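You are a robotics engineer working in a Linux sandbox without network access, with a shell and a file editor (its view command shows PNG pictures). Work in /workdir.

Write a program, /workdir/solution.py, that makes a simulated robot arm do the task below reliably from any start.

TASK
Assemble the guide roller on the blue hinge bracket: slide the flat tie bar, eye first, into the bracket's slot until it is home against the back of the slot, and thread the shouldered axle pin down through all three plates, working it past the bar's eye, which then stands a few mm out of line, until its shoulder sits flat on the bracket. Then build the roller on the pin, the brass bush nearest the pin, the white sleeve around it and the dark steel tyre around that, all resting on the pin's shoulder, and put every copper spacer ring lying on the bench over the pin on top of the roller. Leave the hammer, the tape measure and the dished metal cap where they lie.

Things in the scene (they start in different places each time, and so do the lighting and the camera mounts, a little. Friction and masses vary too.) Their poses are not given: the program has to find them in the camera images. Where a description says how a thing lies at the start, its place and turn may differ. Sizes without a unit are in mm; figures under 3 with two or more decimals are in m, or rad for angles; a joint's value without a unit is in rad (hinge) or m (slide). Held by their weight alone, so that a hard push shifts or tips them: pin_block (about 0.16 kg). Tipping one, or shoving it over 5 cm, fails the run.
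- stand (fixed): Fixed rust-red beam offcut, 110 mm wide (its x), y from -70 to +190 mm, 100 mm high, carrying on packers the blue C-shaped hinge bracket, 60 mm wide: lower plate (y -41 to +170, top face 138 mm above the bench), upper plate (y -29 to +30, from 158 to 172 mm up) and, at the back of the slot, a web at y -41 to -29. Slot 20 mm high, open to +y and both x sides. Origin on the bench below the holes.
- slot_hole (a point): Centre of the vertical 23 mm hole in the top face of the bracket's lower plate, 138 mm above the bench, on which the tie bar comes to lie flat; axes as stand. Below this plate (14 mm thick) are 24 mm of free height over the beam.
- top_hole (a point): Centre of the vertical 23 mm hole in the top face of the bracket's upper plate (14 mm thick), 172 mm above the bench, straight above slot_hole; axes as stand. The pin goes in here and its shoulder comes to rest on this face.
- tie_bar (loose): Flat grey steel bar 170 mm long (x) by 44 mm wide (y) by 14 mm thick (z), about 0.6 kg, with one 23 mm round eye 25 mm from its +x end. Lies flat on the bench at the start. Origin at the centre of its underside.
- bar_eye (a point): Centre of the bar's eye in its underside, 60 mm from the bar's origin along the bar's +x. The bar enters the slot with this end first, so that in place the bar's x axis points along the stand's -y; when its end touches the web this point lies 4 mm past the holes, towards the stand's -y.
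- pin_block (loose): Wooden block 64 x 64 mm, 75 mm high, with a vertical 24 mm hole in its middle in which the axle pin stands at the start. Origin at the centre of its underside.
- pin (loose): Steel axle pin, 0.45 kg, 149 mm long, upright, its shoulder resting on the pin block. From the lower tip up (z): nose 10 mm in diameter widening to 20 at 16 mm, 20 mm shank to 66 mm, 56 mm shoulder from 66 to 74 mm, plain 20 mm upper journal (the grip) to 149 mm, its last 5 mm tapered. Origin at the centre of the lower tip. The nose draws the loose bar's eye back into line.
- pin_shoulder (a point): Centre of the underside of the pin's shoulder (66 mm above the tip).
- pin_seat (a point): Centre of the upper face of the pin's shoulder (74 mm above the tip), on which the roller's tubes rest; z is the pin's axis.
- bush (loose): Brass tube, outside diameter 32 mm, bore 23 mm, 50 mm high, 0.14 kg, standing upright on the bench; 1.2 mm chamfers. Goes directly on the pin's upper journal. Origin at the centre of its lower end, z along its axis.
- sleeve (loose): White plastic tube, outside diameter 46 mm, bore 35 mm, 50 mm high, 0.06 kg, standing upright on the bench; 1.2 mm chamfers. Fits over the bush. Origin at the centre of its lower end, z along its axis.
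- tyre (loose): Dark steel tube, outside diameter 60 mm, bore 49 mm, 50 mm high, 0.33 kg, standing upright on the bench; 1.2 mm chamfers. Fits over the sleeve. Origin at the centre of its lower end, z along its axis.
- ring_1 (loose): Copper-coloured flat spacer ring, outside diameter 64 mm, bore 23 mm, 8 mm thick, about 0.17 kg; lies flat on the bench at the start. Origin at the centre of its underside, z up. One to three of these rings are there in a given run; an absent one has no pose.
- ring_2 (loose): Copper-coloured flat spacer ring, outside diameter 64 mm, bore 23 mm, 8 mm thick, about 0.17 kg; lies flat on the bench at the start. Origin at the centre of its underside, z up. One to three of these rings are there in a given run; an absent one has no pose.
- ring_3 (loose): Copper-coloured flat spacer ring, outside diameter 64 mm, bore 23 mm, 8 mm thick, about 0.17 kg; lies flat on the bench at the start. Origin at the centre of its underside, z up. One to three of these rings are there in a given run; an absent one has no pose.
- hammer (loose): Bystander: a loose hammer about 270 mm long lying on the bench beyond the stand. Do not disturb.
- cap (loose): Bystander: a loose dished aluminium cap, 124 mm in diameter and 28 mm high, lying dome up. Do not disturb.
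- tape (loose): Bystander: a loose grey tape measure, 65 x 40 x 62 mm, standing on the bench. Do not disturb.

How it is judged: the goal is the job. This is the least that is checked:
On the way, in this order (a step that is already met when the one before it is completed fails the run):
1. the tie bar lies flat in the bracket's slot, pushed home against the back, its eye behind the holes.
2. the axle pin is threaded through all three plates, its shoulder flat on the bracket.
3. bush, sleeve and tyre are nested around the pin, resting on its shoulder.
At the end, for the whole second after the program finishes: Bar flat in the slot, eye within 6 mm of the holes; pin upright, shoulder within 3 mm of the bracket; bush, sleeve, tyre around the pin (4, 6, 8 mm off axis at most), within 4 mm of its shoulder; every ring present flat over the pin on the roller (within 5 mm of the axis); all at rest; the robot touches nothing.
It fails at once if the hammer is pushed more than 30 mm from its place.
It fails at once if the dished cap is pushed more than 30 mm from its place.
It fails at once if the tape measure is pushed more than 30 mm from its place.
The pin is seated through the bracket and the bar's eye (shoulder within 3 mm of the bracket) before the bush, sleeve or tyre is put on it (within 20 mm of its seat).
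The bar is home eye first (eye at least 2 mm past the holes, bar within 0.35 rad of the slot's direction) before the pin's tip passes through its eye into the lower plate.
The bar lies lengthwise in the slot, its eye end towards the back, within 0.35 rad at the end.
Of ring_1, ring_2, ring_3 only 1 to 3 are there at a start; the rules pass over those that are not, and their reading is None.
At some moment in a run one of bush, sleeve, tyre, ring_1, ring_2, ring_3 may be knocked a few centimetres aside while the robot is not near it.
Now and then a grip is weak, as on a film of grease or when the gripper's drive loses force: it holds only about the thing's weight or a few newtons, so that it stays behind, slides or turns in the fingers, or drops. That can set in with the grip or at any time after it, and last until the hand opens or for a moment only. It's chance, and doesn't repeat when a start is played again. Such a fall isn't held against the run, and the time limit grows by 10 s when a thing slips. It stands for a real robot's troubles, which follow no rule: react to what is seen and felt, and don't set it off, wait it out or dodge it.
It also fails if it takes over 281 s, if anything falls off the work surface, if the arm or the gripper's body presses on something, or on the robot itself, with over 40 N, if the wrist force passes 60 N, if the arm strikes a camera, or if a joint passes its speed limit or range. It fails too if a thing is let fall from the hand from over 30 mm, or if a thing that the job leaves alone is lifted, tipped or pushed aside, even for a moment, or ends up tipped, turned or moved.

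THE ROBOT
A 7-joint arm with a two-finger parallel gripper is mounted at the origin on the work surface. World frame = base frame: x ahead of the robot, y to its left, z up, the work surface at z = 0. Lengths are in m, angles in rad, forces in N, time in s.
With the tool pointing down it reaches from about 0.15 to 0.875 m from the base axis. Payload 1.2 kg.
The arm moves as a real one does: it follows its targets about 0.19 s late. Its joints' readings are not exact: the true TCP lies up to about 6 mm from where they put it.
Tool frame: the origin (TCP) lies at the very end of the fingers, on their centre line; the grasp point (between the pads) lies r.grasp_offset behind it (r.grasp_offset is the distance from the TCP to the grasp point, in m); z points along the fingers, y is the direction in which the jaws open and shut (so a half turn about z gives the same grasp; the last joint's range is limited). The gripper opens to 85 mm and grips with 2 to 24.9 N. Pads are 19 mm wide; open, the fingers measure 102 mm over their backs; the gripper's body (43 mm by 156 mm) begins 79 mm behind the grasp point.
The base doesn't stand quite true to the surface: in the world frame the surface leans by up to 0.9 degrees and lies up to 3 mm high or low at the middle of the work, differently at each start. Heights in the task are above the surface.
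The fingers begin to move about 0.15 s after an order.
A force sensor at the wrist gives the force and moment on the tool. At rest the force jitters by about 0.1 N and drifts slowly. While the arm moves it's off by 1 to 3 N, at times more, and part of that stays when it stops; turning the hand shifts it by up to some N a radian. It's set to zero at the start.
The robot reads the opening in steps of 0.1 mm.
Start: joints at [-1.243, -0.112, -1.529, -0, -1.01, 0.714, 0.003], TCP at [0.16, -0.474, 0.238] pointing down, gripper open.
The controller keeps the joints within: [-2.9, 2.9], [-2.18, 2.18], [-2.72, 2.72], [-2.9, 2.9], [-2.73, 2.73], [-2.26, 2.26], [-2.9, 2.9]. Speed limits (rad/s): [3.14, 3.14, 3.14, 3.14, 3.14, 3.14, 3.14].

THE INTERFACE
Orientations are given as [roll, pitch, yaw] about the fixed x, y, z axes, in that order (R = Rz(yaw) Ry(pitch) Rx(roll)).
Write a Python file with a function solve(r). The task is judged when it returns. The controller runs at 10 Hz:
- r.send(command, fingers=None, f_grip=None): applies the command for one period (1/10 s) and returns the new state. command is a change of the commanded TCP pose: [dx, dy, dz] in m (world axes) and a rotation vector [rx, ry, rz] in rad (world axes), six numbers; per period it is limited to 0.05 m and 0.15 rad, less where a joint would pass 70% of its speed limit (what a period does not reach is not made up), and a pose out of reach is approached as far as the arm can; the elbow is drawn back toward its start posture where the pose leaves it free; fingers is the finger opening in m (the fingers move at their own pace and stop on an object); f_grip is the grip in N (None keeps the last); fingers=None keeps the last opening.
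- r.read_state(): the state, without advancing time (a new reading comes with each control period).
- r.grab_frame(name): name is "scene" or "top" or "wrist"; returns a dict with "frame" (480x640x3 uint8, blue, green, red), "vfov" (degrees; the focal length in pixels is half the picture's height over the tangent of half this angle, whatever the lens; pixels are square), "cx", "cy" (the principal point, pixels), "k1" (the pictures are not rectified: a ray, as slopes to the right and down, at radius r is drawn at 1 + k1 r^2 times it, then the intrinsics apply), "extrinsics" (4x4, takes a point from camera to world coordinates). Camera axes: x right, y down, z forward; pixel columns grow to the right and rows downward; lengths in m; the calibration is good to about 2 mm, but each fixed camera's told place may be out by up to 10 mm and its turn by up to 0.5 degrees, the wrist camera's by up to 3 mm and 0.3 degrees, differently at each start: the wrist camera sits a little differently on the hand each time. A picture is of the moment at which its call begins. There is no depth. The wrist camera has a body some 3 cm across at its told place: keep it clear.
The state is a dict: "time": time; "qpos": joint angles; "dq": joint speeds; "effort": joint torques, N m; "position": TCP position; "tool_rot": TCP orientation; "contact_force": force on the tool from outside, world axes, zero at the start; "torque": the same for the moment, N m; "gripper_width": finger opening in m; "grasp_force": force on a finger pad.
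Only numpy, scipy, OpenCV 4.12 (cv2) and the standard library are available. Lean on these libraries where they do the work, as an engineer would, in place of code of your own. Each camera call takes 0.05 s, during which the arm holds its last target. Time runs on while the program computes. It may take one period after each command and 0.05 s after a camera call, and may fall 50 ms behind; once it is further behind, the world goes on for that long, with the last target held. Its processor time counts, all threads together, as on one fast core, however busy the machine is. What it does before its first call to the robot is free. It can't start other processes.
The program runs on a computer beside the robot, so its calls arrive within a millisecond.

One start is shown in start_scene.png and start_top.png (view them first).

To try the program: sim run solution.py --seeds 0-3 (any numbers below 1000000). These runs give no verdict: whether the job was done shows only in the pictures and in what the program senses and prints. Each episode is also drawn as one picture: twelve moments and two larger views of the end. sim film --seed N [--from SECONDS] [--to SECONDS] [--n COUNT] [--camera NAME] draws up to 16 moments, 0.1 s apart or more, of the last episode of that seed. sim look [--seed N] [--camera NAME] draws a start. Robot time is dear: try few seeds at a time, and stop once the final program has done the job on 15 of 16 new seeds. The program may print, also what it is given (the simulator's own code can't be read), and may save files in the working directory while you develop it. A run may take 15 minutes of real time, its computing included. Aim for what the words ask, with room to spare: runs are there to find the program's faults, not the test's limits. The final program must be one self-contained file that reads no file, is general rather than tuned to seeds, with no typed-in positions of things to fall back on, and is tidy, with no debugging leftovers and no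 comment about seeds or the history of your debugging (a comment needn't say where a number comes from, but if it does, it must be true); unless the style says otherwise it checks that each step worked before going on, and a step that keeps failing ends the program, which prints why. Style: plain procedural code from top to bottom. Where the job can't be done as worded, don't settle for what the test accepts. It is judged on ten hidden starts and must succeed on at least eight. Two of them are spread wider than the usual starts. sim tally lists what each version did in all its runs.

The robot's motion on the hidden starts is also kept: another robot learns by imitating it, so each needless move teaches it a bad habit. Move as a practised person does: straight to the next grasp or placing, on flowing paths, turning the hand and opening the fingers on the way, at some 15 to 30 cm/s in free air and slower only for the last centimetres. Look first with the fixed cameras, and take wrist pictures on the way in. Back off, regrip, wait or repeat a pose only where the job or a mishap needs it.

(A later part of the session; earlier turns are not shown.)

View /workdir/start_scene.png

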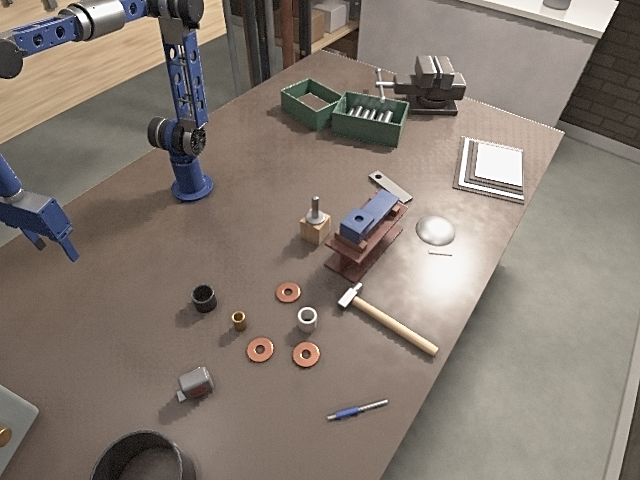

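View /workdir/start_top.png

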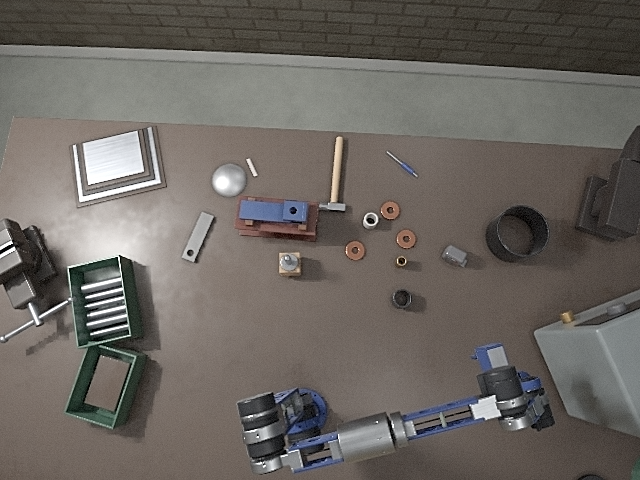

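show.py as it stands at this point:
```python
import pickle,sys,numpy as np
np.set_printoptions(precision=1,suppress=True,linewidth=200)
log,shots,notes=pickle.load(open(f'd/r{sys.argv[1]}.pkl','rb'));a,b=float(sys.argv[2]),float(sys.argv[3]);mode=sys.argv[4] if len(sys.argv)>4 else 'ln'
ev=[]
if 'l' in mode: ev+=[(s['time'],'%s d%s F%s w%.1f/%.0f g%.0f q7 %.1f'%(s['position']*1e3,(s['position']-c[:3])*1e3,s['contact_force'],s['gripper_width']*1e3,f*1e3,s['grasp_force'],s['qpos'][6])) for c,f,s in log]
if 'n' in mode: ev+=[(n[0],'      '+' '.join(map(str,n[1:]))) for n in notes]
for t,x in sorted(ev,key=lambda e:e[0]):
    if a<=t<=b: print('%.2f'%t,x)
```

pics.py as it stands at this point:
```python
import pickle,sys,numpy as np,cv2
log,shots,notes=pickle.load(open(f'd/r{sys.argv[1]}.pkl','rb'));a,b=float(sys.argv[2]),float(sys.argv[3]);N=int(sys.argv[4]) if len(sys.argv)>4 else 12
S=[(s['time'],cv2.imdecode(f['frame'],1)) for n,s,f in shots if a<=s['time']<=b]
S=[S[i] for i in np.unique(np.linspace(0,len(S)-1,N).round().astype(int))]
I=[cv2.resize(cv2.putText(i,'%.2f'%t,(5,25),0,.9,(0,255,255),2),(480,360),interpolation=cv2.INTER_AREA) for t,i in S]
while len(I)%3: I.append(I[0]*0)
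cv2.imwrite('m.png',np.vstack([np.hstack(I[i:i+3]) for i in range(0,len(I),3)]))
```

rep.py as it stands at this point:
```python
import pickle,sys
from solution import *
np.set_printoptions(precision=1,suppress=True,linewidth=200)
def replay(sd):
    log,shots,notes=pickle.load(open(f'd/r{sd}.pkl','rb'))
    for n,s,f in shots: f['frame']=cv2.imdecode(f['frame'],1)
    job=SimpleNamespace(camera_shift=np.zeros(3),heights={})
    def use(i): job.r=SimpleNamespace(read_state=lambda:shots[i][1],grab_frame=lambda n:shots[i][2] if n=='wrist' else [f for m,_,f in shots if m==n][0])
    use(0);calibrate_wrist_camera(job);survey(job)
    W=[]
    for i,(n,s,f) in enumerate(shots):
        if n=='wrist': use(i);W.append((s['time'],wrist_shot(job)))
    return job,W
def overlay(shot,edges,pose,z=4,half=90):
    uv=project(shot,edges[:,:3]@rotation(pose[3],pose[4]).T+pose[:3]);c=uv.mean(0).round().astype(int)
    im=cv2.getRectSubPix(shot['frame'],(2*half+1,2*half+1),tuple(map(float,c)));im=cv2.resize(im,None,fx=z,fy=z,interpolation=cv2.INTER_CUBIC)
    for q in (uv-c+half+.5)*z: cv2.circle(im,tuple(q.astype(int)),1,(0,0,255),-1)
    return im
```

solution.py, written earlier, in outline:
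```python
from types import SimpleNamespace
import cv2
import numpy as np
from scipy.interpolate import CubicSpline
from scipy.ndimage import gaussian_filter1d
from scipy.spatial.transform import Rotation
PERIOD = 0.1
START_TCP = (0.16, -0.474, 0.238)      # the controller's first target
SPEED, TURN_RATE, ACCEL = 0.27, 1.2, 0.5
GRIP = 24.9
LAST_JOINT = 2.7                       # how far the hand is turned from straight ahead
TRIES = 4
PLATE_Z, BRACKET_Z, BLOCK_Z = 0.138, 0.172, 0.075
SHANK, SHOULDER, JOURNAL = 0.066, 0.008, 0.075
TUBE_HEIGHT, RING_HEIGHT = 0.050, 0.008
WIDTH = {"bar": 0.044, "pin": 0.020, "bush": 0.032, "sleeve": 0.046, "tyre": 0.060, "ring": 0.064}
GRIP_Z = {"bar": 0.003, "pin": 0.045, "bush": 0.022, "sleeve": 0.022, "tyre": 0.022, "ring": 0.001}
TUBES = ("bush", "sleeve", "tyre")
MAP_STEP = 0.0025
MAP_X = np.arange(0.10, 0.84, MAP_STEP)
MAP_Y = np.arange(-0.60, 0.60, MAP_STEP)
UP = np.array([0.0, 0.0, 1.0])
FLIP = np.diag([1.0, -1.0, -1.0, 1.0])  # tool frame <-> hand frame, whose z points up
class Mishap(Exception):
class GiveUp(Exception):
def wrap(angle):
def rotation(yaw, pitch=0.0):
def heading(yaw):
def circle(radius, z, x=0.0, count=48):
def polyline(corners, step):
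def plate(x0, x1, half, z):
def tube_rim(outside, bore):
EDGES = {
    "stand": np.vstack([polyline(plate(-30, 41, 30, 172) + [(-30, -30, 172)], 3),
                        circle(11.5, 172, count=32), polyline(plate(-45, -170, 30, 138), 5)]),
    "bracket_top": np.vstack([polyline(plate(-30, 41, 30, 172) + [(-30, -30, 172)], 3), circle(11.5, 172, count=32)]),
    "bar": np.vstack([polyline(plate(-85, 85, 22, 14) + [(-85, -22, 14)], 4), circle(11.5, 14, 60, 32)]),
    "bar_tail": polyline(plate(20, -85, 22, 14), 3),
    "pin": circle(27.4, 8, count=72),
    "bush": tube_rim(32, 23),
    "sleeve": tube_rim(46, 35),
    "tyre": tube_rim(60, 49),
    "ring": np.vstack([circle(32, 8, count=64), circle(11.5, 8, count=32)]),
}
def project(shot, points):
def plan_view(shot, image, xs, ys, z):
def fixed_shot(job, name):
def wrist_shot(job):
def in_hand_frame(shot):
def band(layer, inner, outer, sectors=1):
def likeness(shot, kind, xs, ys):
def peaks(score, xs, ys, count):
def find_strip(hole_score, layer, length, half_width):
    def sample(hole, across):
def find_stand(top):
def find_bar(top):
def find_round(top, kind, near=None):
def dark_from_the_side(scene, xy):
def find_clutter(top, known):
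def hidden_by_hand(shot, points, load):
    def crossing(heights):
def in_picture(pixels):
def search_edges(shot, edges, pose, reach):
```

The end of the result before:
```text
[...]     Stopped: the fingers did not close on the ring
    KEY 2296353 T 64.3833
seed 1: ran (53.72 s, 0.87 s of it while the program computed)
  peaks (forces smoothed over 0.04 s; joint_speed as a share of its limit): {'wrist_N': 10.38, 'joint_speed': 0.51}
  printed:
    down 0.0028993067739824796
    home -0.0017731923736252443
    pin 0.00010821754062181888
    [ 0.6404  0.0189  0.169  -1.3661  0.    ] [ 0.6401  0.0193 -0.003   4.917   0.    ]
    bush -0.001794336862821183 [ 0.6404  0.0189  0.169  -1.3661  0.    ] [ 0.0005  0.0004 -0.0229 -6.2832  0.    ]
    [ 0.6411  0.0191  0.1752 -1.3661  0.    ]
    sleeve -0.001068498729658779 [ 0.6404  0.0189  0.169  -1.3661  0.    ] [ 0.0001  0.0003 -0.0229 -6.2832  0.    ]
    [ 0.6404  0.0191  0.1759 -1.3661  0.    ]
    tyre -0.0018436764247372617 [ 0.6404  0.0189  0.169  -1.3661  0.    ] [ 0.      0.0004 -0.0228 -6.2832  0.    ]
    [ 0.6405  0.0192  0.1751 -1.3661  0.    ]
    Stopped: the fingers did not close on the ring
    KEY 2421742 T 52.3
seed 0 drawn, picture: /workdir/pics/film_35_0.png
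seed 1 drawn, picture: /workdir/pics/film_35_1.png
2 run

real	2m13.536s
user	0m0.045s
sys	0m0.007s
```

```bash
cd /workdir; python3 show.py 0 25 34.5; echo; python3 show.py 0 51 65 | awk 'NR%2==0 || /hand|ring/' ; echo;  python3 show.py 1 49.8 53; python3 pics.py 0 50 65 12
```

View /workdir/pics/film_35_0.png

View /workdir/m.png

```text
25.08 [ 375.5 -226.2  135.8] d[27.3 36.5 21.1] F[-0.5 -0.9 -0.9] w54.0/54 g0 q7 -2.0
25.23 [ 355.  -254.   124.2] d[22.4 31.3 19.9] F[-0.3 -2.4  0.3] w54.0/54 g0 q7 -2.0
25.28       bush [ 318.2 -305.3   -0.9    0.     0. ]
25.38 [ 336.7 -280.9  113.4] d[15.2 19.9 19.8] F[-1.9 -1.9 -0.3] w54.0/54 g0 q7 -2.1
25.43       bush [ 318.  -304.9   -0.8    0.     0. ]
25.53 [ 324.2 -298.1  102.5] d[ 5.9  6.7 29. ] F[-1.1 -2.3  0.1] w54.0/54 g0 q7 -2.2
25.58       bush [ 317.8 -304.6   -0.8    0.     0. ]
25.68 [ 320.5 -304.8   83.4] d[ 2.5 -0.1 31.2] F[-1.3 -1.   0.3] w54.0/54 g0 q7 -2.2
25.73       bush [ 317.7 -304.6   -0.8    0.     0. ]
25.83 [ 317.8 -303.7   61.1] d[-0.1  0.9 24.8] F[-0.9 -1.5  0.1] w54.0/54 g0 q7 -2.2
25.88       bush [ 317.9 -304.6   -0.8    0.     0. ]
25.98 [ 318.6 -304.3   43.1] d[ 0.7  0.3 17. ] F[-1.  -1.1  0.2] w54.0/54 g0 q7 -2.2
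26.08 [ 318.2 -303.4   34.2] d[ 0.3  1.2 11.5] F[-1.  -1.6  0.3] w54.0/54 g0 q7 -2.2
26.18 [ 318.2 -302.6   27.4] d[0.4 2.  6.2] F[-1.  -1.4 -0.4] w54.0/54 g0 q7 -2.2
26.28 [ 318.4 -303.    23.9] d[0.6 1.6 2.7] F[-0.9 -1.1 -0.4] w54.0/0 g0 q7 -2.2
26.38 [ 318.1 -303.6   22.4] d[0.2 1.  1.3] F[-1.  -1.7 -0.3] w51.2/0 g0 q7 -2.2
26.48 [ 318.  -304.    22.1] d[0.2 0.6 0.9] F[-0.9 -1.5  0. ] w39.9/0 g0 q7 -2.2
26.58 [ 317.8 -304.3   22. ] d[-0.1  0.3  0.8] F[-0.9 -1.2  0.2] w31.1/0 g25 q7 -2.2
26.68 [ 317.7 -304.5   22. ] d[-0.2  0.2  0.8] F[-0.9 -1.1 -0. ] w31.1/0 g25 q7 -2.2
26.73       hand [    0.5     0.4   -22.8 -3141.6     0. ] 0.65
26.83 [ 317.6 -304.6   22. ] d[-0.2  0.  -0.9] F[-0.8 -1.2  0.9] w31.1/0 g25 q7 -2.2
26.93 [ 317.6 -304.6   22. ] d[-0.2  0.  -5.1] F[-0.6 -1.2  0.5] w31.1/0 g25 q7 -2.2
27.03 [ 317.2 -304.4   22.2] d[ -0.7   0.2 -13.3] F[-0.3 -2.2 -1.8] w31.1/0 g25 q7 -2.2
27.08       hand [    0.5     0.4   -22.9 -3141.6     0. ] 0.6
27.18 [ 314.1 -301.5   28.8] d[ -5.3   1.  -26.4] F[-0.9 -1.4 -2.1] w31.1/0 g25 q7 -2.2
27.28 [ 316.3 -303.4   41.1] d[ -7.8  -7.7 -24.3] F[-0.1 -1.5 -2.2] w31.1/0 g25 q7 -2.2
27.38 [ 317.4 -303.5   55.5] d[-16.2 -21.5 -19.2] F[-1.3 -2.1 -1.9] w31.1/0 g25 q7 -2.2
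27.48 [ 325.4 -293.3   67.1] d[-20.7 -29.5 -18.5] F[-1.2 -1.7 -1. ] w31.1/0 g25 q7 -2.1
27.53       hand [    0.5     0.4   -23.2 -3141.6     0. ] 0.56
27.63 [ 341.9 -269.4   81.7] d[-24.8 -35.4 -21.8] F[-1.  -1.2 -1.1] w31.1/0 g25 q7 -2.1
27.73 [ 351.9 -253.4   92.4] d[-28.7 -39.3 -23. ] F[-1.  -1.7 -2. ] w31.1/0 g25 q7 -2.0
27.83 [ 368.1 -231.1  105.7] d[-26.3 -36.9 -21.7] F[ 0.3  1.4 -1.1] w31.1/0 g25 q7 -2.0
27.93 [ 385.1 -208.5  118.2] d[-23.1 -34.2 -21.1] F[ 0.1 -0.3 -1.7] w31.1/0 g25 q7 -1.9
27.98       hand [    0.5     0.4   -23.5 -3141.6     0. ] 0.56
28.08 [ 403.1 -181.2  135.7] d[-25.7 -36.7 -21.5] F[-0.4 -2.2 -1.5] w31.1/0 g25 q7 -1.8
28.18 [ 412.4 -166.3  147.6] d[-30.2 -41.7 -21.5] F[-3.  -4.5 -2.3] w31.1/0 g25 q7 -1.8
28.28 [ 431.2 -142.1  161.1] d[-25.3 -37.5 -19.9] F[-1.3 -2.1 -1.6] w31.1/0 g25 q7 -1.7
28.38 [ 445.8 -118.9  173.8] d[-24.4 -34.2 -19.2] F[-0.4 -2.  -1.4] w31.1/0 g25 q7 -1.7
28.43       hand [    0.5     0.4   -23.7 -3141.6     0. ] 0.57
28.53 [463.5 -91.  190.2] d[-27.4 -36.1 -20.7] F[-1.1 -2.2 -1.8] w31.1/0 g25 q7 -1.6
28.63 [473.8 -76.7 201.5] d[-30.9 -41.8 -21.3] F[-1.9 -2.9 -2.2] w31.1/0 g25 q7 -1.6
28.73 [492.2 -52.7 215. ] d[-26.3 -37.7 -19.7] F[-0.9 -1.4 -1.7] w31.1/0 g25 q7 -1.5
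28.83 [506.1 -28.4 227.6] d[-26.2 -33.3 -19.1] F[-0.8 -0.4 -1.8] w31.1/0 g25 q7 -1.5
28.88       hand [    0.5     0.4   -23.4 -3141.6     0. ] 0.53
28.98 [525.2  -1.2 244. ] d[-27.8 -36.  -20.5] F[ 0.4 -1.5 -2. ] w31.1/0 g25 q7 -1.4
29.08 [535.7  13.7 255.5] d[-30.7 -40.4 -20.7] F[-2.1 -1.7 -1.3] w31.1/0 g25 q7 -1.4
29.18 [554.2  36.2 268.9] d[-24.4 -35.6 -17.8] F[ 0.4  0.3 -1.3] w31.1/0 g25 q7 -1.4
29.28 [565.9  59.6 280.5] d[-23.6 -28.  -15.5] F[-2.  -0.2 -1.6] w31.1/0 g25 q7 -1.3
29.33       hand [    0.5     0.4   -23.2 -3141.6     0. ] 0.53
29.43 [582.7  83.2 294.3] d[-21.4 -25.5 -10. ] F[-0.3 -1.3 -0.6] w31.1/0 g25 q7 -1.3
29.53 [590.4  95.3 301.1] d[-21.6 -24.7  -4.9] F[-1.7 -0.3 -2.4] w31.1/0 g25 q7 -1.3
29.63 [603.5 109.5 306.1] d[-13.2 -17.3   2.8] F[-0.2 -1.  -1.9] w31.1/0 g25 q7 -1.2
29.73 [609.1 122.9 306.4] d[-9.3 -6.5  9.5] F[-1.3  0.4 -1.2] w31.1/0 g25 q7 -1.2
29.83 [614.2 127.9 302.4] d[-4.8 -2.2 12.1] F[-0.2 -1.  -1.3] w31.1/0 g25 q7 -1.2
29.93 [616. 130. 298.] d[-3.  -0.2 12.6] F[-0.8 -1.  -1.2] w31.1/0 g25 q7 -1.2
30.03 [619.1 130.6 293.4] d[-0.   0.4  9.1] F[-0.6 -1.6 -1.5] w31.1/0 g25 q7 -1.2
30.13 [618.8 130.5 288.7] d[-0.2  0.2  8.9] F[-1.  -1.1 -1.1] w31.1/0 g25 q7 -1.2
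30.23 [617.9 130.2 284.5] d[-1.2 -0.   7.7] F[-0.9 -1.3 -1.7] w31.1/0 g25 q7 -1.2
30.33 [618.4 130.3 280.3] d[-0.7  0.1  6.5] F[-0.7 -1.4 -1. ] w31.4/0 g12 q7 -1.2
30.43 [618.6 129.8 276.5] d[-0.4 -0.4  5.8] F[-0.5 -2.  -1.3] w30.9/0 g25 q7 -1.2
30.53 [618.7 129.6 272.9] d[-0.4 -0.6  5.2] F[-0.8 -1.7 -1.1] w30.9/0 g25 q7 -1.2
30.63 [618.7 130.  269.6] d[-0.4 -0.3  5.1] F[-1.  -2.1 -1.4] w30.9/0 g25 q7 -1.2
30.73 [618.8 129.8 266.2] d[-0.3 -0.4  6.6] F[-1.1 -1.1 -1.1] w30.9/0 g25 q7 -1.2
30.83 [618.7 130.  262. ] d[-0.3 -0.3  9.7] F[-0.4 -1.5 -1. ] w30.9/0 g25 q7 -1.2
30.93 [618.9 130.  256.5] d[-0.2 -0.3 13.1] F[-1.  -1.6 -1. ] w30.9/0 g25 q7 -1.2
31.03 [618.8 130.  249.4] d[-0.2 -0.2 15. ] F[-0.9 -1.8 -1.6] w30.9/0 g25 q7 -1.2
31.13 [618.8 130.  241.1] d[-0.3 -0.2 15.8] F[-0.5 -1.9 -1.1] w30.9/0 g25 q7 -1.2
31.23 [618.7 130.1 232.5] d[-0.4 -0.1 13.8] F[-0.4 -1.2 -1.7] w30.9/0 g25 q7 -1.2
31.33 [618.6 130.2 225. ] d[-0.5 -0.1 10.7] F[-0.8 -1.7 -1. ] w30.9/0 g25 q7 -1.2
31.43 [618.6 130.2 219.4] d[-0.5 -0.   7.9] F[-0.8 -2.  -1.2] w30.9/0 g25 q7 -1.2
31.53 [618.6 130.3 215.7] d[-0.5  0.   6. ] F[-0.7 -1.4 -1.1] w30.9/0 g25 q7 -1.2
31.63 [618.7 130.3 213.2] d[-0.4  0.   4.8] F[-0.9 -1.5 -1.1] w30.9/0 g25 q7 -1.2
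31.73 [618.7 130.3 211.6] d[-0.4  0.   4.3] F[-0.6 -1.4 -1. ] w30.9/0 g25 q7 -1.2
31.83 [618.8 130.3 210.4] d[-0.3  0.   4.3] F[-0.6 -1.3 -1.3] w30.9/0 g25 q7 -1.2
31.93 [618.8 130.3 209.4] d[-0.2  0.1  4.6] F[-0.9 -1.7  0.8] w30.9/0 g25 q7 -1.2
32.03 [619.  130.3 209.4] d[-0.1  0.1  5.7] F[-1.5 -1.8  4.4] w30.9/0 g25 q7 -1.2
32.13 [619.1 130.3 209.2] d[0.  0.1 6.8] F[-2.5 -2.   7.9] w30.9/0 g25 q7 -1.2
32.23 [619.1 130.3 209.2] d[ 0.   0.1 -0.5] F[-3.  -2.1  9.6] w30.9/0 g25 q7 -1.2
32.33 [619.1 130.3 209.3] d[ 0.   0.  -0.5] F[-2.4 -2.   7.5] w30.9/48 g25 q7 -1.2
32.43 [619.6 130.5 208.8] d[ 0.5  0.3 -1. ] F[-0.7 -1.5 -0.1] w33.6/48 g0 q7 -1.2
32.53 [619.2 131.2 207.8] d[ 0.1  1.  -1.9] F[-0.6 -1.4 -0.1] w44.4/48 g0 q7 -1.2
32.63 [617.1 131.  207.6] d[-2.   0.7 -3.9] F[-0.6 -2.  -0. ] w47.6/48 g0 q7 -1.2
32.73 [617.3 131.2 209.1] d[-1.8  1.  -6.5] F[-0.6 -0.9  0. ] w47.9/48 g0 q7 -1.2
32.83 [618.4 131.3 212.2] d[ -0.6   1.1 -11.9] F[-1.  -1.4 -0.2] w48.0/48 g0 q7 -1.2
32.88       bush [ 619.3  131.5  186.4 1425.5    0. ]
32.98 [619.  131.5 220.6] d[ -0.1   1.3 -25.6] F[-0.5 -1.1 -0.5] w48.0/48 g0 q7 -1.2
33.08 [617.6 131.1 232. ] d[ -1.5   1.3 -30.3] F[-0.6 -0.9 -0.2] w48.0/48 g0 q7 -1.2
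33.18 [618.8 131.  248.2] d[ -0.6   4.2 -24.9] F[ 0.1 -0.9  0.7] w48.0/48 g0 q7 -1.2
33.28 [620.4 129.5 262.7] d[  0.5  10.9 -15.5] F[-0.  -0.   0.2] w48.0/48 g0 q7 -1.2
33.33       bush [ 620.6  127.1  186.4 1425.5    0. ]
33.43 [619.8 121.5 275. ] d[-1.9 28.3 -1.2] F[-0.8 -0.8  0.7] w48.0/68 g0 q7 -1.2
33.53 [621.3 108.5 277.2] d[-2.  36.1 11.1] F[-1.1 -1.1  0.4] w50.8/68 g0 q7 -1.3
33.63 [624.   88.8 275.2] d[-1.  39.5 22.6] F[ 0.  -1.   0.5] w62.1/68 g0 q7 -1.3
33.73 [624.8  66.9 265.4] d[-1.9 40.8 26.4] F[-1.  -1.1 -0.1] w67.3/68 g0 q7 -1.3
33.78       bush [ 618.2  130.1  186.4 1425.5    0. ]
33.88 [626.1  32.9 247.7] d[-3.1 41.7 29.2] F[-0.3 -2.1  0.1] w68.0/68 g0 q7 -1.4
33.98 [627.9  11.5 236.2] d[-3.  43.7 31.2] F[-0.7 -1.5  0.7] w68.0/68 g0 q7 -1.4
34.13 [630.2 -25.3 217. ] d[-3.3 41.8 32.5] F[-1.  -1.7 -0.1] w68.0/68 g0 q7 -1.5
34.28 [633.4 -57.8 198. ] d[-2.6 44.1 33.9] F[-1.  -2.3 -0.2] w68.0/68 g0 q7 -1.5
34.43 [635.4 -90.  177.8] d[-3.2 46.8 34. ] F[-1.2 -0.7 -0.4] w68.0/68 g0 q7 -1.6
34.48       sleeve [ 643.4 -222.7   -1.     0.     0. ]

51.08       tyre [  619.5   130.1   182.  -1018.      0. ]
51.28 [610.3 114.4 279.9] d[18.1 34.6  0.7] F[ 0.1 -0.8  0.8] w78.9/85 g0 q7 -1.9
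51.48 [590.7  75.  280.5] d[21.2 38.8 15.2] F[-0.  -0.6 -0.4] w84.6/85 g0 q7 -2.0
51.63 [573.8  43.  272.3] d[21.6 40.1 22.4] F[-0.7 -1.3  0. ] w84.6/85 g0 q7 -2.0
51.83 [550.   -1.3 252.1] d[20.8 40.1 22.6] F[-0.6 -2.1 -0.2] w84.6/85 g0 q7 -2.1
52.08 [521.6 -59.3 227.4] d[21.2 37.6 23.5] F[-1.2 -2.1 -0.1] w84.6/85 g0 q7 -2.1
52.28 [ 498.3 -102.2  206.2] d[20.9 39.  22.7] F[-0.8 -1.5 -0. ] w84.6/85 g0 q7 -2.2
52.53 [ 468.8 -158.   181.2] d[20.2 38.7 23.3] F[-0.9 -2.9  0.1] w84.6/85 g0 q7 -2.3
52.78 [ 440.6 -214.3  156.1] d[20.7 37.9 23.7] F[ 0.  -1.8 -0.7] w84.6/85 g0 q7 -2.4
53.08 [ 409.  -275.5  128.4] d[22.8 41.6 26. ] F[-0.9 -2.   0.4] w84.6/85 g0 q7 -2.5
53.28       ring [ 353.7 -383.    -6.3    0.     0. ]
53.43       ring [ 353.6 -382.4   -6.3    0.     0. ]
53.58       ring [ 353.6 -381.8   -6.7    0.     0. ]
53.73       ring [ 353.6 -381.2   -6.1    0.     0. ]
53.88       ring [ 353.6 -381.1   -5.8    0.     0. ]
54.08 [ 353.  -379.7   16.8] d[-0.5  1.2 16.5] F[-0.  -1.3 -0.2] w84.6/85 g0 q7 -2.7
54.28 [ 354.5 -378.5    1.3] d[1.  2.3 5.4] F[-0.1 -1.6  0.1] w84.6/85 g0 q7 -2.7
54.48 [ 354.6 -379.6   -1.6] d[1.1 1.3 2.4] F[-1.  -0.6  3.4] w81.8/0 g1 q7 -2.7
54.68 [ 352.1 -382.1   -1.7] d[-1.4 -1.2  2.4] F[0.2 1.  5.5] w61.8/0 g28 q7 -2.7
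54.83       hand [   -0.3     0.4    -3.4 -6283.2     0. ] 0.8
55.03 [ 352.1 -382.    -1.7] d[-1.4 -1.2 -3.5] F[-1.7 -0.2  6.1] w61.8/0 g29 q7 -2.7
55.18       hand [   -0.3     0.4    -3.4 -6283.2    -8.3] 0.83
55.38 [ 349.9 -377.1   13.8] d[ -8.7  -5.9 -26.3] F[-0.4 -1.4 -1.6] w61.8/0 g25 q7 -2.7
55.58 [ 359.  -368.4   41.6] d[-17.4 -31.5 -18.7] F[-1.  -2.2 -2. ] w61.8/0 g25 q7 -2.6
55.63       hand [   -0.3     0.4    -3.7 -6283.2     5.9] 0.6
55.73 [ 374.1 -341.4   56.4] d[-19.1 -36.8 -21.7] F[-0.4 -1.9 -2.8] w61.8/0 g25 q7 -2.6
55.93 [ 395.3 -301.1   80.4] d[-20.3 -39.6 -21.6] F[ 0.1 -1.  -1.9] w61.8/0 g25 q7 -2.5
56.08       hand [   -0.3     0.4    -4.4 -6283.2    12.4] 0.68
56.28 [ 430.1 -229.6  120.5] d[-24.6 -43.3 -23.6] F[-3.4 -5.6 -2.9] w61.8/0 g25 q7 -2.3
56.48 [ 458.8 -178.8  146.7] d[-18.3 -35.5 -21.3] F[-0.3 -2.5 -1.2] w61.8/0 g25 q7 -2.2
56.53       hand [   -0.3     0.4    -4.3 -6283.2     9.6] 0.7
56.63 [ 472.9 -148.7  164.8] d[-21.  -37.6 -21.1] F[-0.7 -1.  -2.1] w61.8/0 g25 q7 -2.2
56.83 [ 495.7 -107.1  190.2] d[-20.6 -39.  -19.6] F[-0.2 -2.8 -1.5] w61.8/0 g25 q7 -2.1
56.98       hand [   -0.3     0.4    -4.2 -6283.2    11.9] 0.65
57.18 [530.  -36.  230.5] d[-25.5 -43.2 -20.8] F[-1.3 -1.7 -2.7] w61.8/0 g25 q7 -1.9
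57.38 [556.   15.7 256.4] d[-21.3 -33.5 -18.1] F[-0.7  0.1 -2.1] w61.8/0 g25 q7 -1.8
57.43       hand [   -0.3     0.4    -3.5 -6283.2    -8.6] 0.49
57.53 [571.1  44.5 272.2] d[-20.8 -32.9 -12. ] F[ 0.1 -1.6 -1.3] w61.8/0 g25 q7 -1.8
57.73 [591.9  79.7 286.2] d[-16.7 -29.7  -1.5] F[-0.4  0.2 -0.7] w61.8/0 g25 q7 -1.7
57.93 [606.7 114.3 289.6] d[-11.  -12.4   6.9] F[-0.1 -1.2 -1.4] w61.8/0 g25 q7 -1.7
58.13 [615.3 127.4 281.7] d[-3.7 -1.9 12.2] F[-0.7 -1.2 -2. ] w61.8/0 g25 q7 -1.6
58.33 [619.7 129.4 272.5] d[ 0.6 -0.1  7.5] F[ 0.1 -0.9 -1.4] w61.8/0 g25 q7 -1.6
58.53 [618.5 129.1 264.8] d[-0.6 -0.4  7.3] F[-0.6 -1.4 -1.7] w61.8/0 g25 q7 -1.6
58.73 [619.2 129.3 257.4] d[ 0.1 -0.2  5.9] F[-0.6 -1.3 -1.7] w61.8/0 g25 q7 -1.6
58.93 [618.5 128.8 251.2] d[-0.5 -0.6  6. ] F[-0.3 -2.  -0.9] w61.8/0 g25 q7 -1.6
59.13 [619.1 127.2 244.7] d[-0.  -2.3  4.2] F[-0.3 -1.4 -1.5] w61.8/0 g25 q7 -1.6
59.33 [618.7 128.3 240.6] d[-0.3 -1.1  2.5] F[-0.3 -2.1 -1.8] w61.8/0 g25 q7 -1.6
59.53 [618.8 128.4 238. ] d[-0.3 -1.1  2.3] F[-0.3 -2.4 -1.7] w61.8/0 g25 q7 -1.6
59.73 [618.7 128.3 235.6] d[-0.4 -1.1  2.4] F[-0.1 -2.2 -1.8] w61.8/0 g25 q7 -1.6
59.93 [618.8 128.4 233.3] d[-0.2 -1.1  2.4] F[-0.  -2.4 -1.5] w61.8/0 g25 q7 -1.6
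60.13 [618.9 128.5 232.1] d[-0.2 -1.   3.7] F[-0.9 -3.4  3. ] w61.8/0 g25 q7 -1.6
60.33 [619.  128.6 232.1] d[-0.  -0.9 -0.5] F[-1.  -4.4  4.3] w61.8/80 g25 q7 -1.6
60.53 [619.2 135.9 231.9] d[ 0.1  6.4 -0.7] F[ 0.  -0.4  0.6] w75.7/80 g0 q7 -1.6
60.73 [616.9 132.8 232. ] d[-2.1  3.3 -6.5] F[-0.1 -1.5 -0.1] w79.9/80 g0 q7 -1.6
60.88       ring [  619.1   128.6   228.4 -1297.2     0. ]
61.08 [618.7 130.6 254.8] d[  0.5   6.8 -20.7] F[-0.7 -1.6 -0.4] w80.1/80 g0 q7 -1.6
61.28 [617.9 120.5 274. ] d[ 4.3 25.8 -4.3] F[-0.  -0.9  0.4] w80.1/85 g0 q7 -1.6
61.33       ring [  618.9   128.8   227.9 -1297.2     0. ]
61.43 [615.5 100.4 280.7] d[ 7.5 40.6 14.1] F[-0.9 -2.1  1.3] w83.8/85 g0 q7 -1.7
61.63 [607.7  54.9 266.8] d[ 7.4 44.3 21.1] F[-0.4 -1.7  0.1] w84.6/85 g0 q7 -1.7
61.78       ring [  618.    130.9   228.8 -1297.2     0. ]
61.98 [595.8 -30.2 232.6] d[ 9.1 45.3 23.4] F[-0.3 -0.9 -0.5] w84.6/85 g0 q7 -1.9
62.18 [585.7 -82.3 210. ] d[ 6.7 42.5 21.7] F[-0.2 -1.9  0.3] w84.6/85 g0 q7 -2.0
62.43 [ 577.5 -138.3  188.7] d[ 8.2 48.  26.4] F[0.5 1.9 0.5] w84.6/85 g0 q7 -2.1
62.68 [ 565.5 -206.8  162.1] d[ 5.9 41.  25.9] F[-0.5 -1.9 -0.3] w84.6/85 g0 q7 -2.2
62.98 [ 554.2 -273.2  129.6] d[ 6.1 47.3 24.3] F[-0.6 -1.6 -0.5] w84.6/85 g0 q7 -2.3
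63.03       ring [ 535.2 -401.    -6.8    0.     0. ]
63.13 [ 546.8 -311.1  113.1] d[ 4.4 43.3 22.5] F[-0.6 -1.4  0.2] w84.6/85 g0 q7 -2.3
63.18       ring [ 534.9 -400.5   -7.1    0.     0. ]
63.28 [ 542.5 -342.5   98.2] d[ 4.6 38.5 19.6] F[ 0.2 -2.5 -0.7] w84.6/85 g0 q7 -2.4
63.33       ring [ 534.8 -400.1   -7.5    0.     0. ]
63.43 [ 537.3 -371.1   84.9] d[ 2.1 25.  19.8] F[-0.3 -0.8  0.3] w84.6/85 g0 q7 -2.4
63.48       ring [ 534.5 -399.5   -7.4    0.     0. ]
63.58 [ 532.3 -394.6   71.2] d[-2.2  4.3 28.8] F[-0.5 -1.8  0.2] w84.6/85 g0 q7 -2.5
63.63       ring [ 534.4 -398.8   -7.2    0.     0. ]
63.73 [ 536.2 -399.1   53.7] d[ 1.9 -0.5 31.6] F[ 0.1 -1.4 -0.6] w84.6/85 g0 q7 -2.5
63.78       ring [ 534.3 -398.8   -6.8    0.     0. ]
63.88 [ 535.1 -398.6   31.8] d[ 0.9 -0.  24.4] F[-0.2 -1.3 -0.9] w84.6/85 g0 q7 -2.5
64.08 [ 536.1 -396.9    8.5] d[ 1.9  1.6 11.6] F[-0.5 -1.2  0. ] w84.6/85 g0 q7 -2.5
64.28 [ 534.9 -396.1   -1.9] d[0.8 2.4 3. ] F[-0.6 -1.6  0.2] w84.6/85 g0 q7 -2.5

49.80 [582.3 -54.9 264.1] d[29.9 34.  24.3] F[-0.1  0.9  0.3] w84.6/85 g0 q7 -1.9
49.90 [569.  -73.7 254.1] d[32.2 34.3 25.3] F[-0.2  1.1  1.1] w84.6/85 g0 q7 -1.9
50.00 [550.3 -92.3 242. ] d[29.  34.8 24.2] F[-0.3  1.6  0.1] w84.6/85 g0 q7 -1.9
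50.10 [ 534.3 -112.4  230.7] d[28.6 33.8 24. ] F[-0.   1.2  0.1] w84.6/85 g0 q7 -2.0
50.25 [ 511.2 -143.6  215.3] d[28.9 31.2 25.1] F[-0.2  0.9  0.2] w84.6/85 g0 q7 -2.0
50.35 [ 499.5 -159.   204.8] d[32.7 34.9 25.7] F[-0.1 -0.   0.1] w84.6/85 g0 q7 -2.1
50.45 [ 480.2 -178.9  192.4] d[29.  34.1 24.4] F[-1.3  1.1  0.3] w84.6/85 g0 q7 -2.1
50.55 [ 463.2 -202.4  180.9] d[27.6 29.7 23.9] F[-0.3 -0.   0.5] w84.6/85 g0 q7 -2.2
50.70 [ 440.9 -227.7  165.5] d[28.6 33.1 25. ] F[-1.   0.5  0.3] w84.6/85 g0 q7 -2.2
50.85 [ 420.6 -251.4  150.1] d[31.7 38.  26.2] F[0.  1.9 0.7] w84.6/85 g0 q7 -2.3
51.00 [ 397.8 -281.2  133.7] d[31.3 35.7 25.8] F[-0.8  0.9  0.6] w84.6/85 g0 q7 -2.4
51.15 [ 372.5 -311.3  119.3] d[25.3 29.2 25.1] F[-2.1  0.4  0.2] w84.6/85 g0 q7 -2.5
51.20       ring [ 321.9 -375.4   -4.8    0.     0. ]
51.30 [ 353.1 -335.4  105.2] d[21.7 26.4 24.8] F[-1.2  1.5 -0.2] w84.6/85 g0 q7 -2.5
51.35       ring [ 321.8 -374.1   -3.1    0.     0. ]
51.45 [ 335.9 -358.3   91.3] d[12.8 14.  26.3] F[-1.4  0.4  0.4] w84.6/85 g0 q7 -2.6
51.50       ring [ 321.7 -373.2   -1.8    0.     0. ]
51.60 [ 325.8 -369.6   74.6] d[ 4.   4.  32.9] F[-0.9  1.4  1. ] w84.6/85 g0 q7 -2.6
51.65       ring [ 321.7 -372.9   -2.     0.     0. ]
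51.75 [ 322.9 -374.    51.9] d[ 1.1 -0.8 29.3] F[-0.4  1.2  0.7] w84.6/85 g0 q7 -2.6
51.80       ring [ 321.8 -372.8   -1.8    0.     0. ]
51.90 [ 321.4 -372.8   30.5] d[-0.4  0.2 21.4] F[-0.7  0.5  0.2] w84.6/85 g0 q7 -2.6
52.00 [ 321.5 -372.9   19.3] d[-0.3  0.1 16. ] F[-0.6  0.5  0.3] w84.6/85 g0 q7 -2.6
52.10 [ 321.2 -372.5    9.9] d[-0.6  0.4  9.8] F[-0.6  0.6 -0. ] w84.6/85 g0 q7 -2.6
52.20 [ 321.1 -372.5    4.2] d[-0.7  0.4  5.4] F[-0.6  0.7  0. ] w84.6/85 g0 q7 -2.6
52.30 [ 321.4 -373.1    1.9] d[-0.5 -0.2  3.2] F[-0.8  1.6  9.2] w84.6/0 g5 q7 -2.6
```

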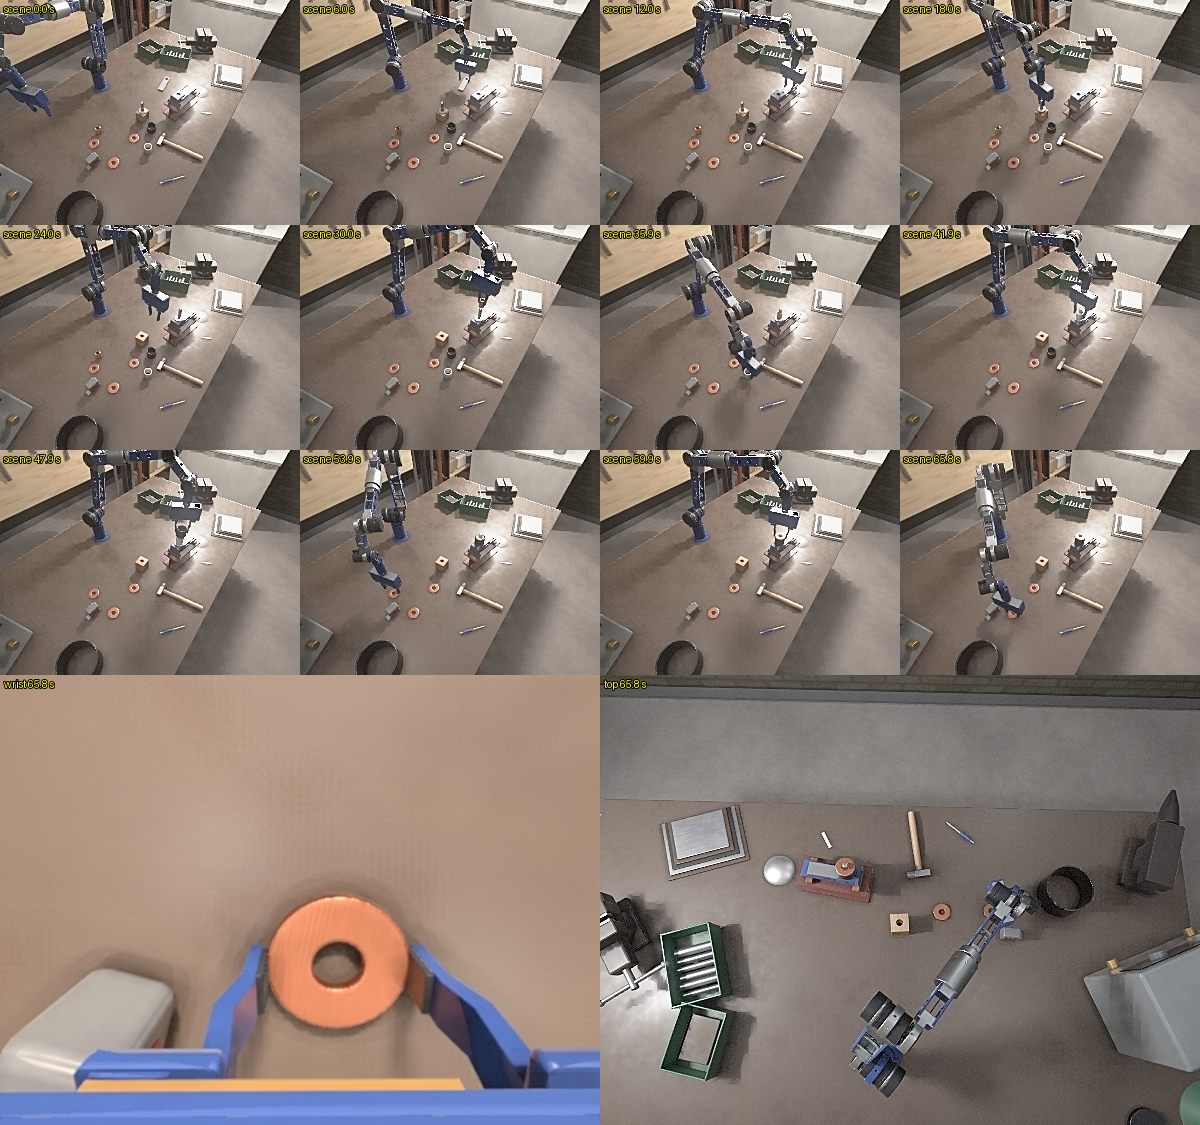

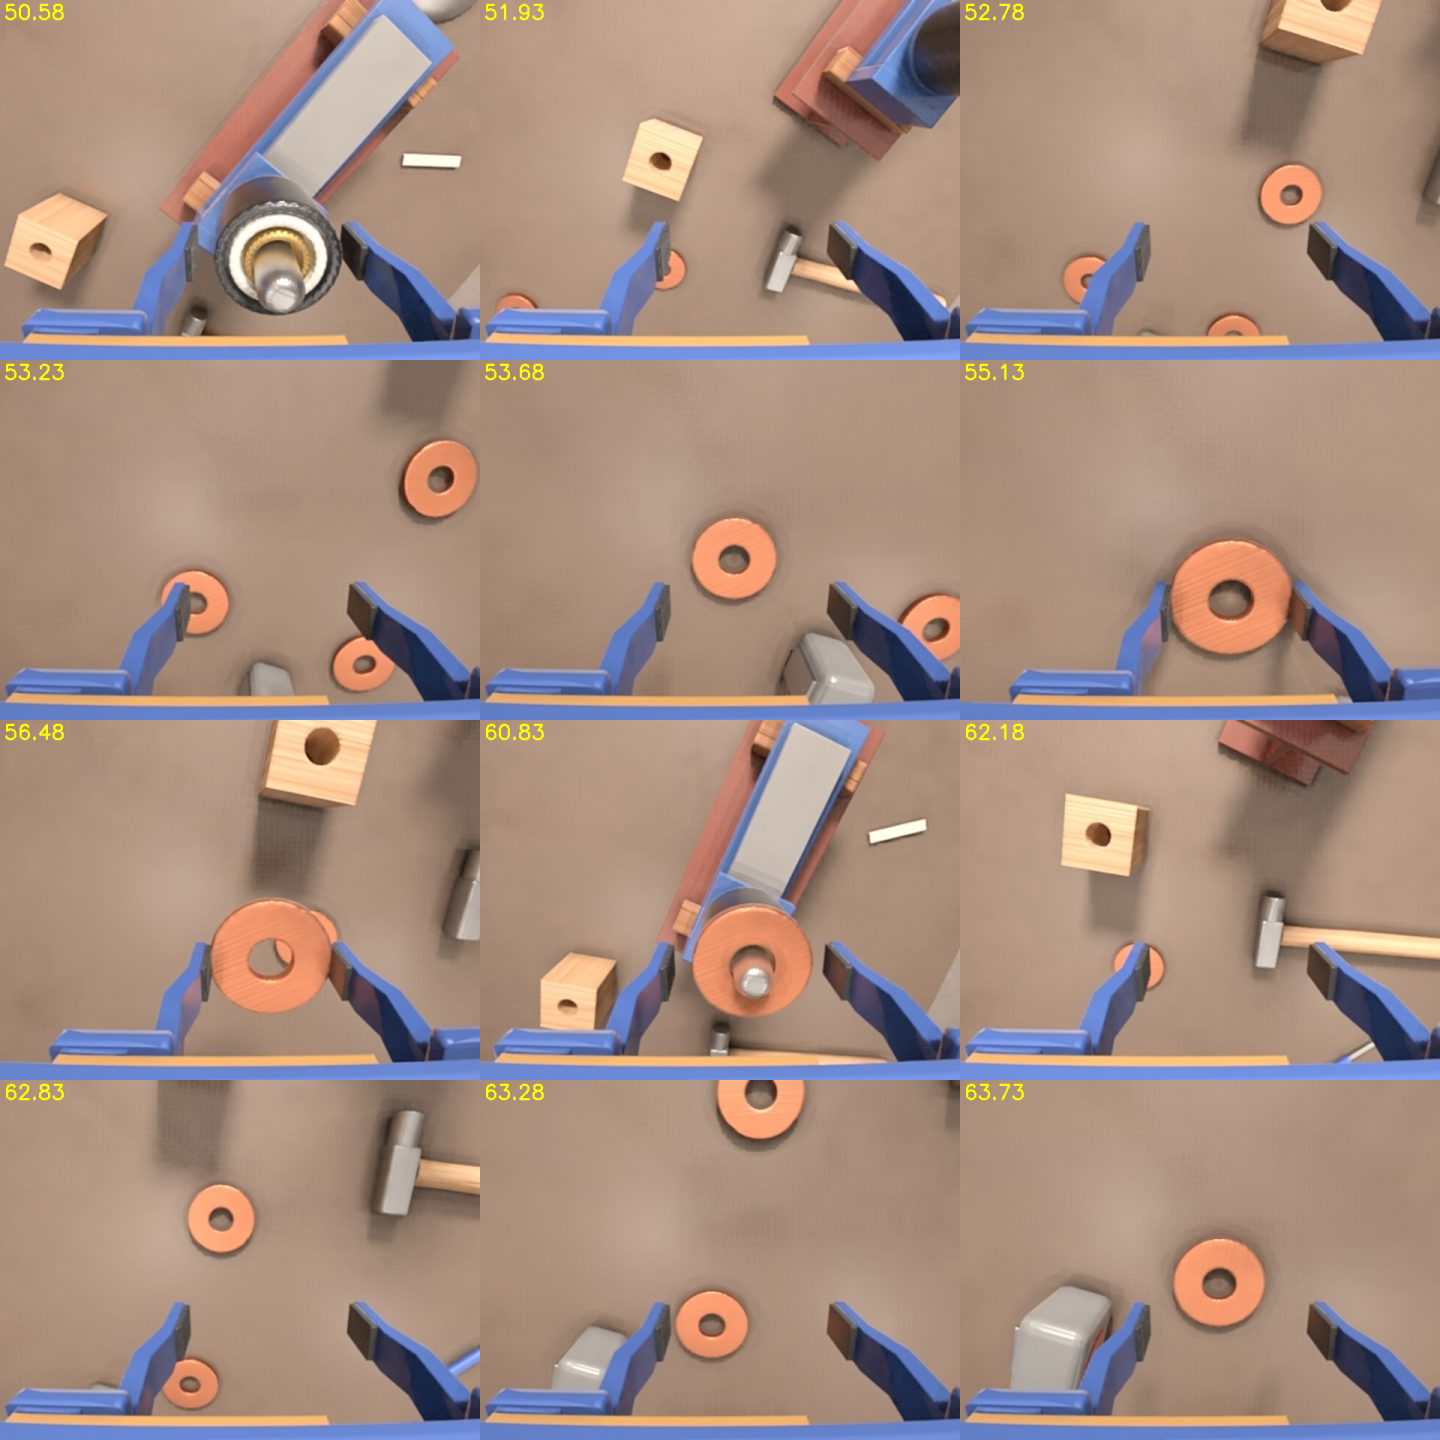

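```bash
cd /workdir; cat > a6.py <<'E'
from rep import *
import solution
for sd,t0,t1 in((0,53.2,54),(0,63.3,64),(1,51.3,52)):
  job,W=replay(sd)
  for ro,ri in((32,11.5),(31.5,12),(31.4,11.5),(31.2,12.2)):
    EDGES['ring']=np.vstack([circle(ro,8,count=64),circle(ri,8,count=32)]);o=[]
    for t,s in W:
        if t0<t<t1:
            for th in job.things[5:]:
                if np.hypot(*(th.pose[:2]-s['hand'][:2,3]))<.06:
                    p=measure(s,'ring',th.pose,.03)
                    if p is not None:o.append(p[:3]*1e3)
    print(sd,ro,ri,np.array(o)[:,2],o[-1])
E
python3 a6.py
```

```text
0 32 11.5 [-6.4 -6.7 -6.2 -5.8] [ 353.6 -381.    -5.8]
0 31.5 12 [-3.5 -3.7 -3.5 -3.2] [ 353.2 -380.3   -3.2]
0 31.4 11.5 [-2.  -2.4 -2.1 -2.2] [ 353.  -379.9   -2.2]
0 31.2 12.2 [-1.5 -1.7 -1.5 -1.4] [ 352.9 -379.6   -1.4]
0 32 11.5 [-7.5 -7.2 -6.8] [ 534.3 -398.7   -6.8]
0 31.5 12 [-4.5 -4.4 -4.2] [ 533.9 -398.    -4.2]
0 31.4 11.5 [-3.2 -3.3 -3.1] [ 533.7 -397.6   -3.1]
0 31.2 12.2 [-2.4 -2.4 -2.4] [ 533.6 -397.4   -2.4]
1 32 11.5 [-1.7 -2.1 -1.8] [ 321.8 -372.8   -1.8]
1 31.5 12 [0.4 0.2 0.4] [ 321.4 -372.     0.4]
1 31.4 11.5 [2.4 1.9 1.8] [ 321.3 -371.6    1.8]
1 31.2 12.2 [2.3 2.  2.2] [ 321.1 -371.3    2.2]
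```

```bash
cd /workdir; cat > a7.py <<'E'
from rep import *
I=[]
for sd,ts in((0,(16.5,17.6,18.4,19.3)),(1,(15.5,16.5,17.3,18.2))):
  job,W=replay(sd)
  for t0 in ts:
    t,s=min(W,key=lambda w:abs(w[0]-t0));h=in_hand_frame(s)
    if s['width']>.03: continue
    p,q=fit_edges(h,EDGES['pin'],[0,0,-.045,0,0],(0,1),(5,3,2),(.01,.01,.038,-.033))
    E=np.vstack([EDGES['pin'],circle(6.5,83,count=24),circle(10,78,count=24),circle(10,8,count=24)])
    print(sd,t,p*1e3,q);I.append(cv2.resize(overlay(h,E,p,4,100),(600,600)))
cv2.imwrite('m.png',np.vstack([np.hstack(I[:3]),np.hstack(I[3:6])]))
E
python3 a7.py
```

View /workdir/m.png

```text
0 17.4333 [  0.2  -0.1 -45.    0.    0. ] 0.627906976744186
0 18.2333 [ -0.1   0.7 -45.    0.    0. ] 0.6744186046511628
0 19.1333 [  0.1  -0.3 -45.    0.    0. ] 0.5
1 16.5 [  0.1   0.2 -45.    0.    0. ] 0.8837209302325582
1 17.4 [ -0.4   0.3 -45.    0.    0. ] 0.9767441860465116
1 17.85 [ -0.6  -0.2 -45.    0.    0. ] 0.7727272727272727
```

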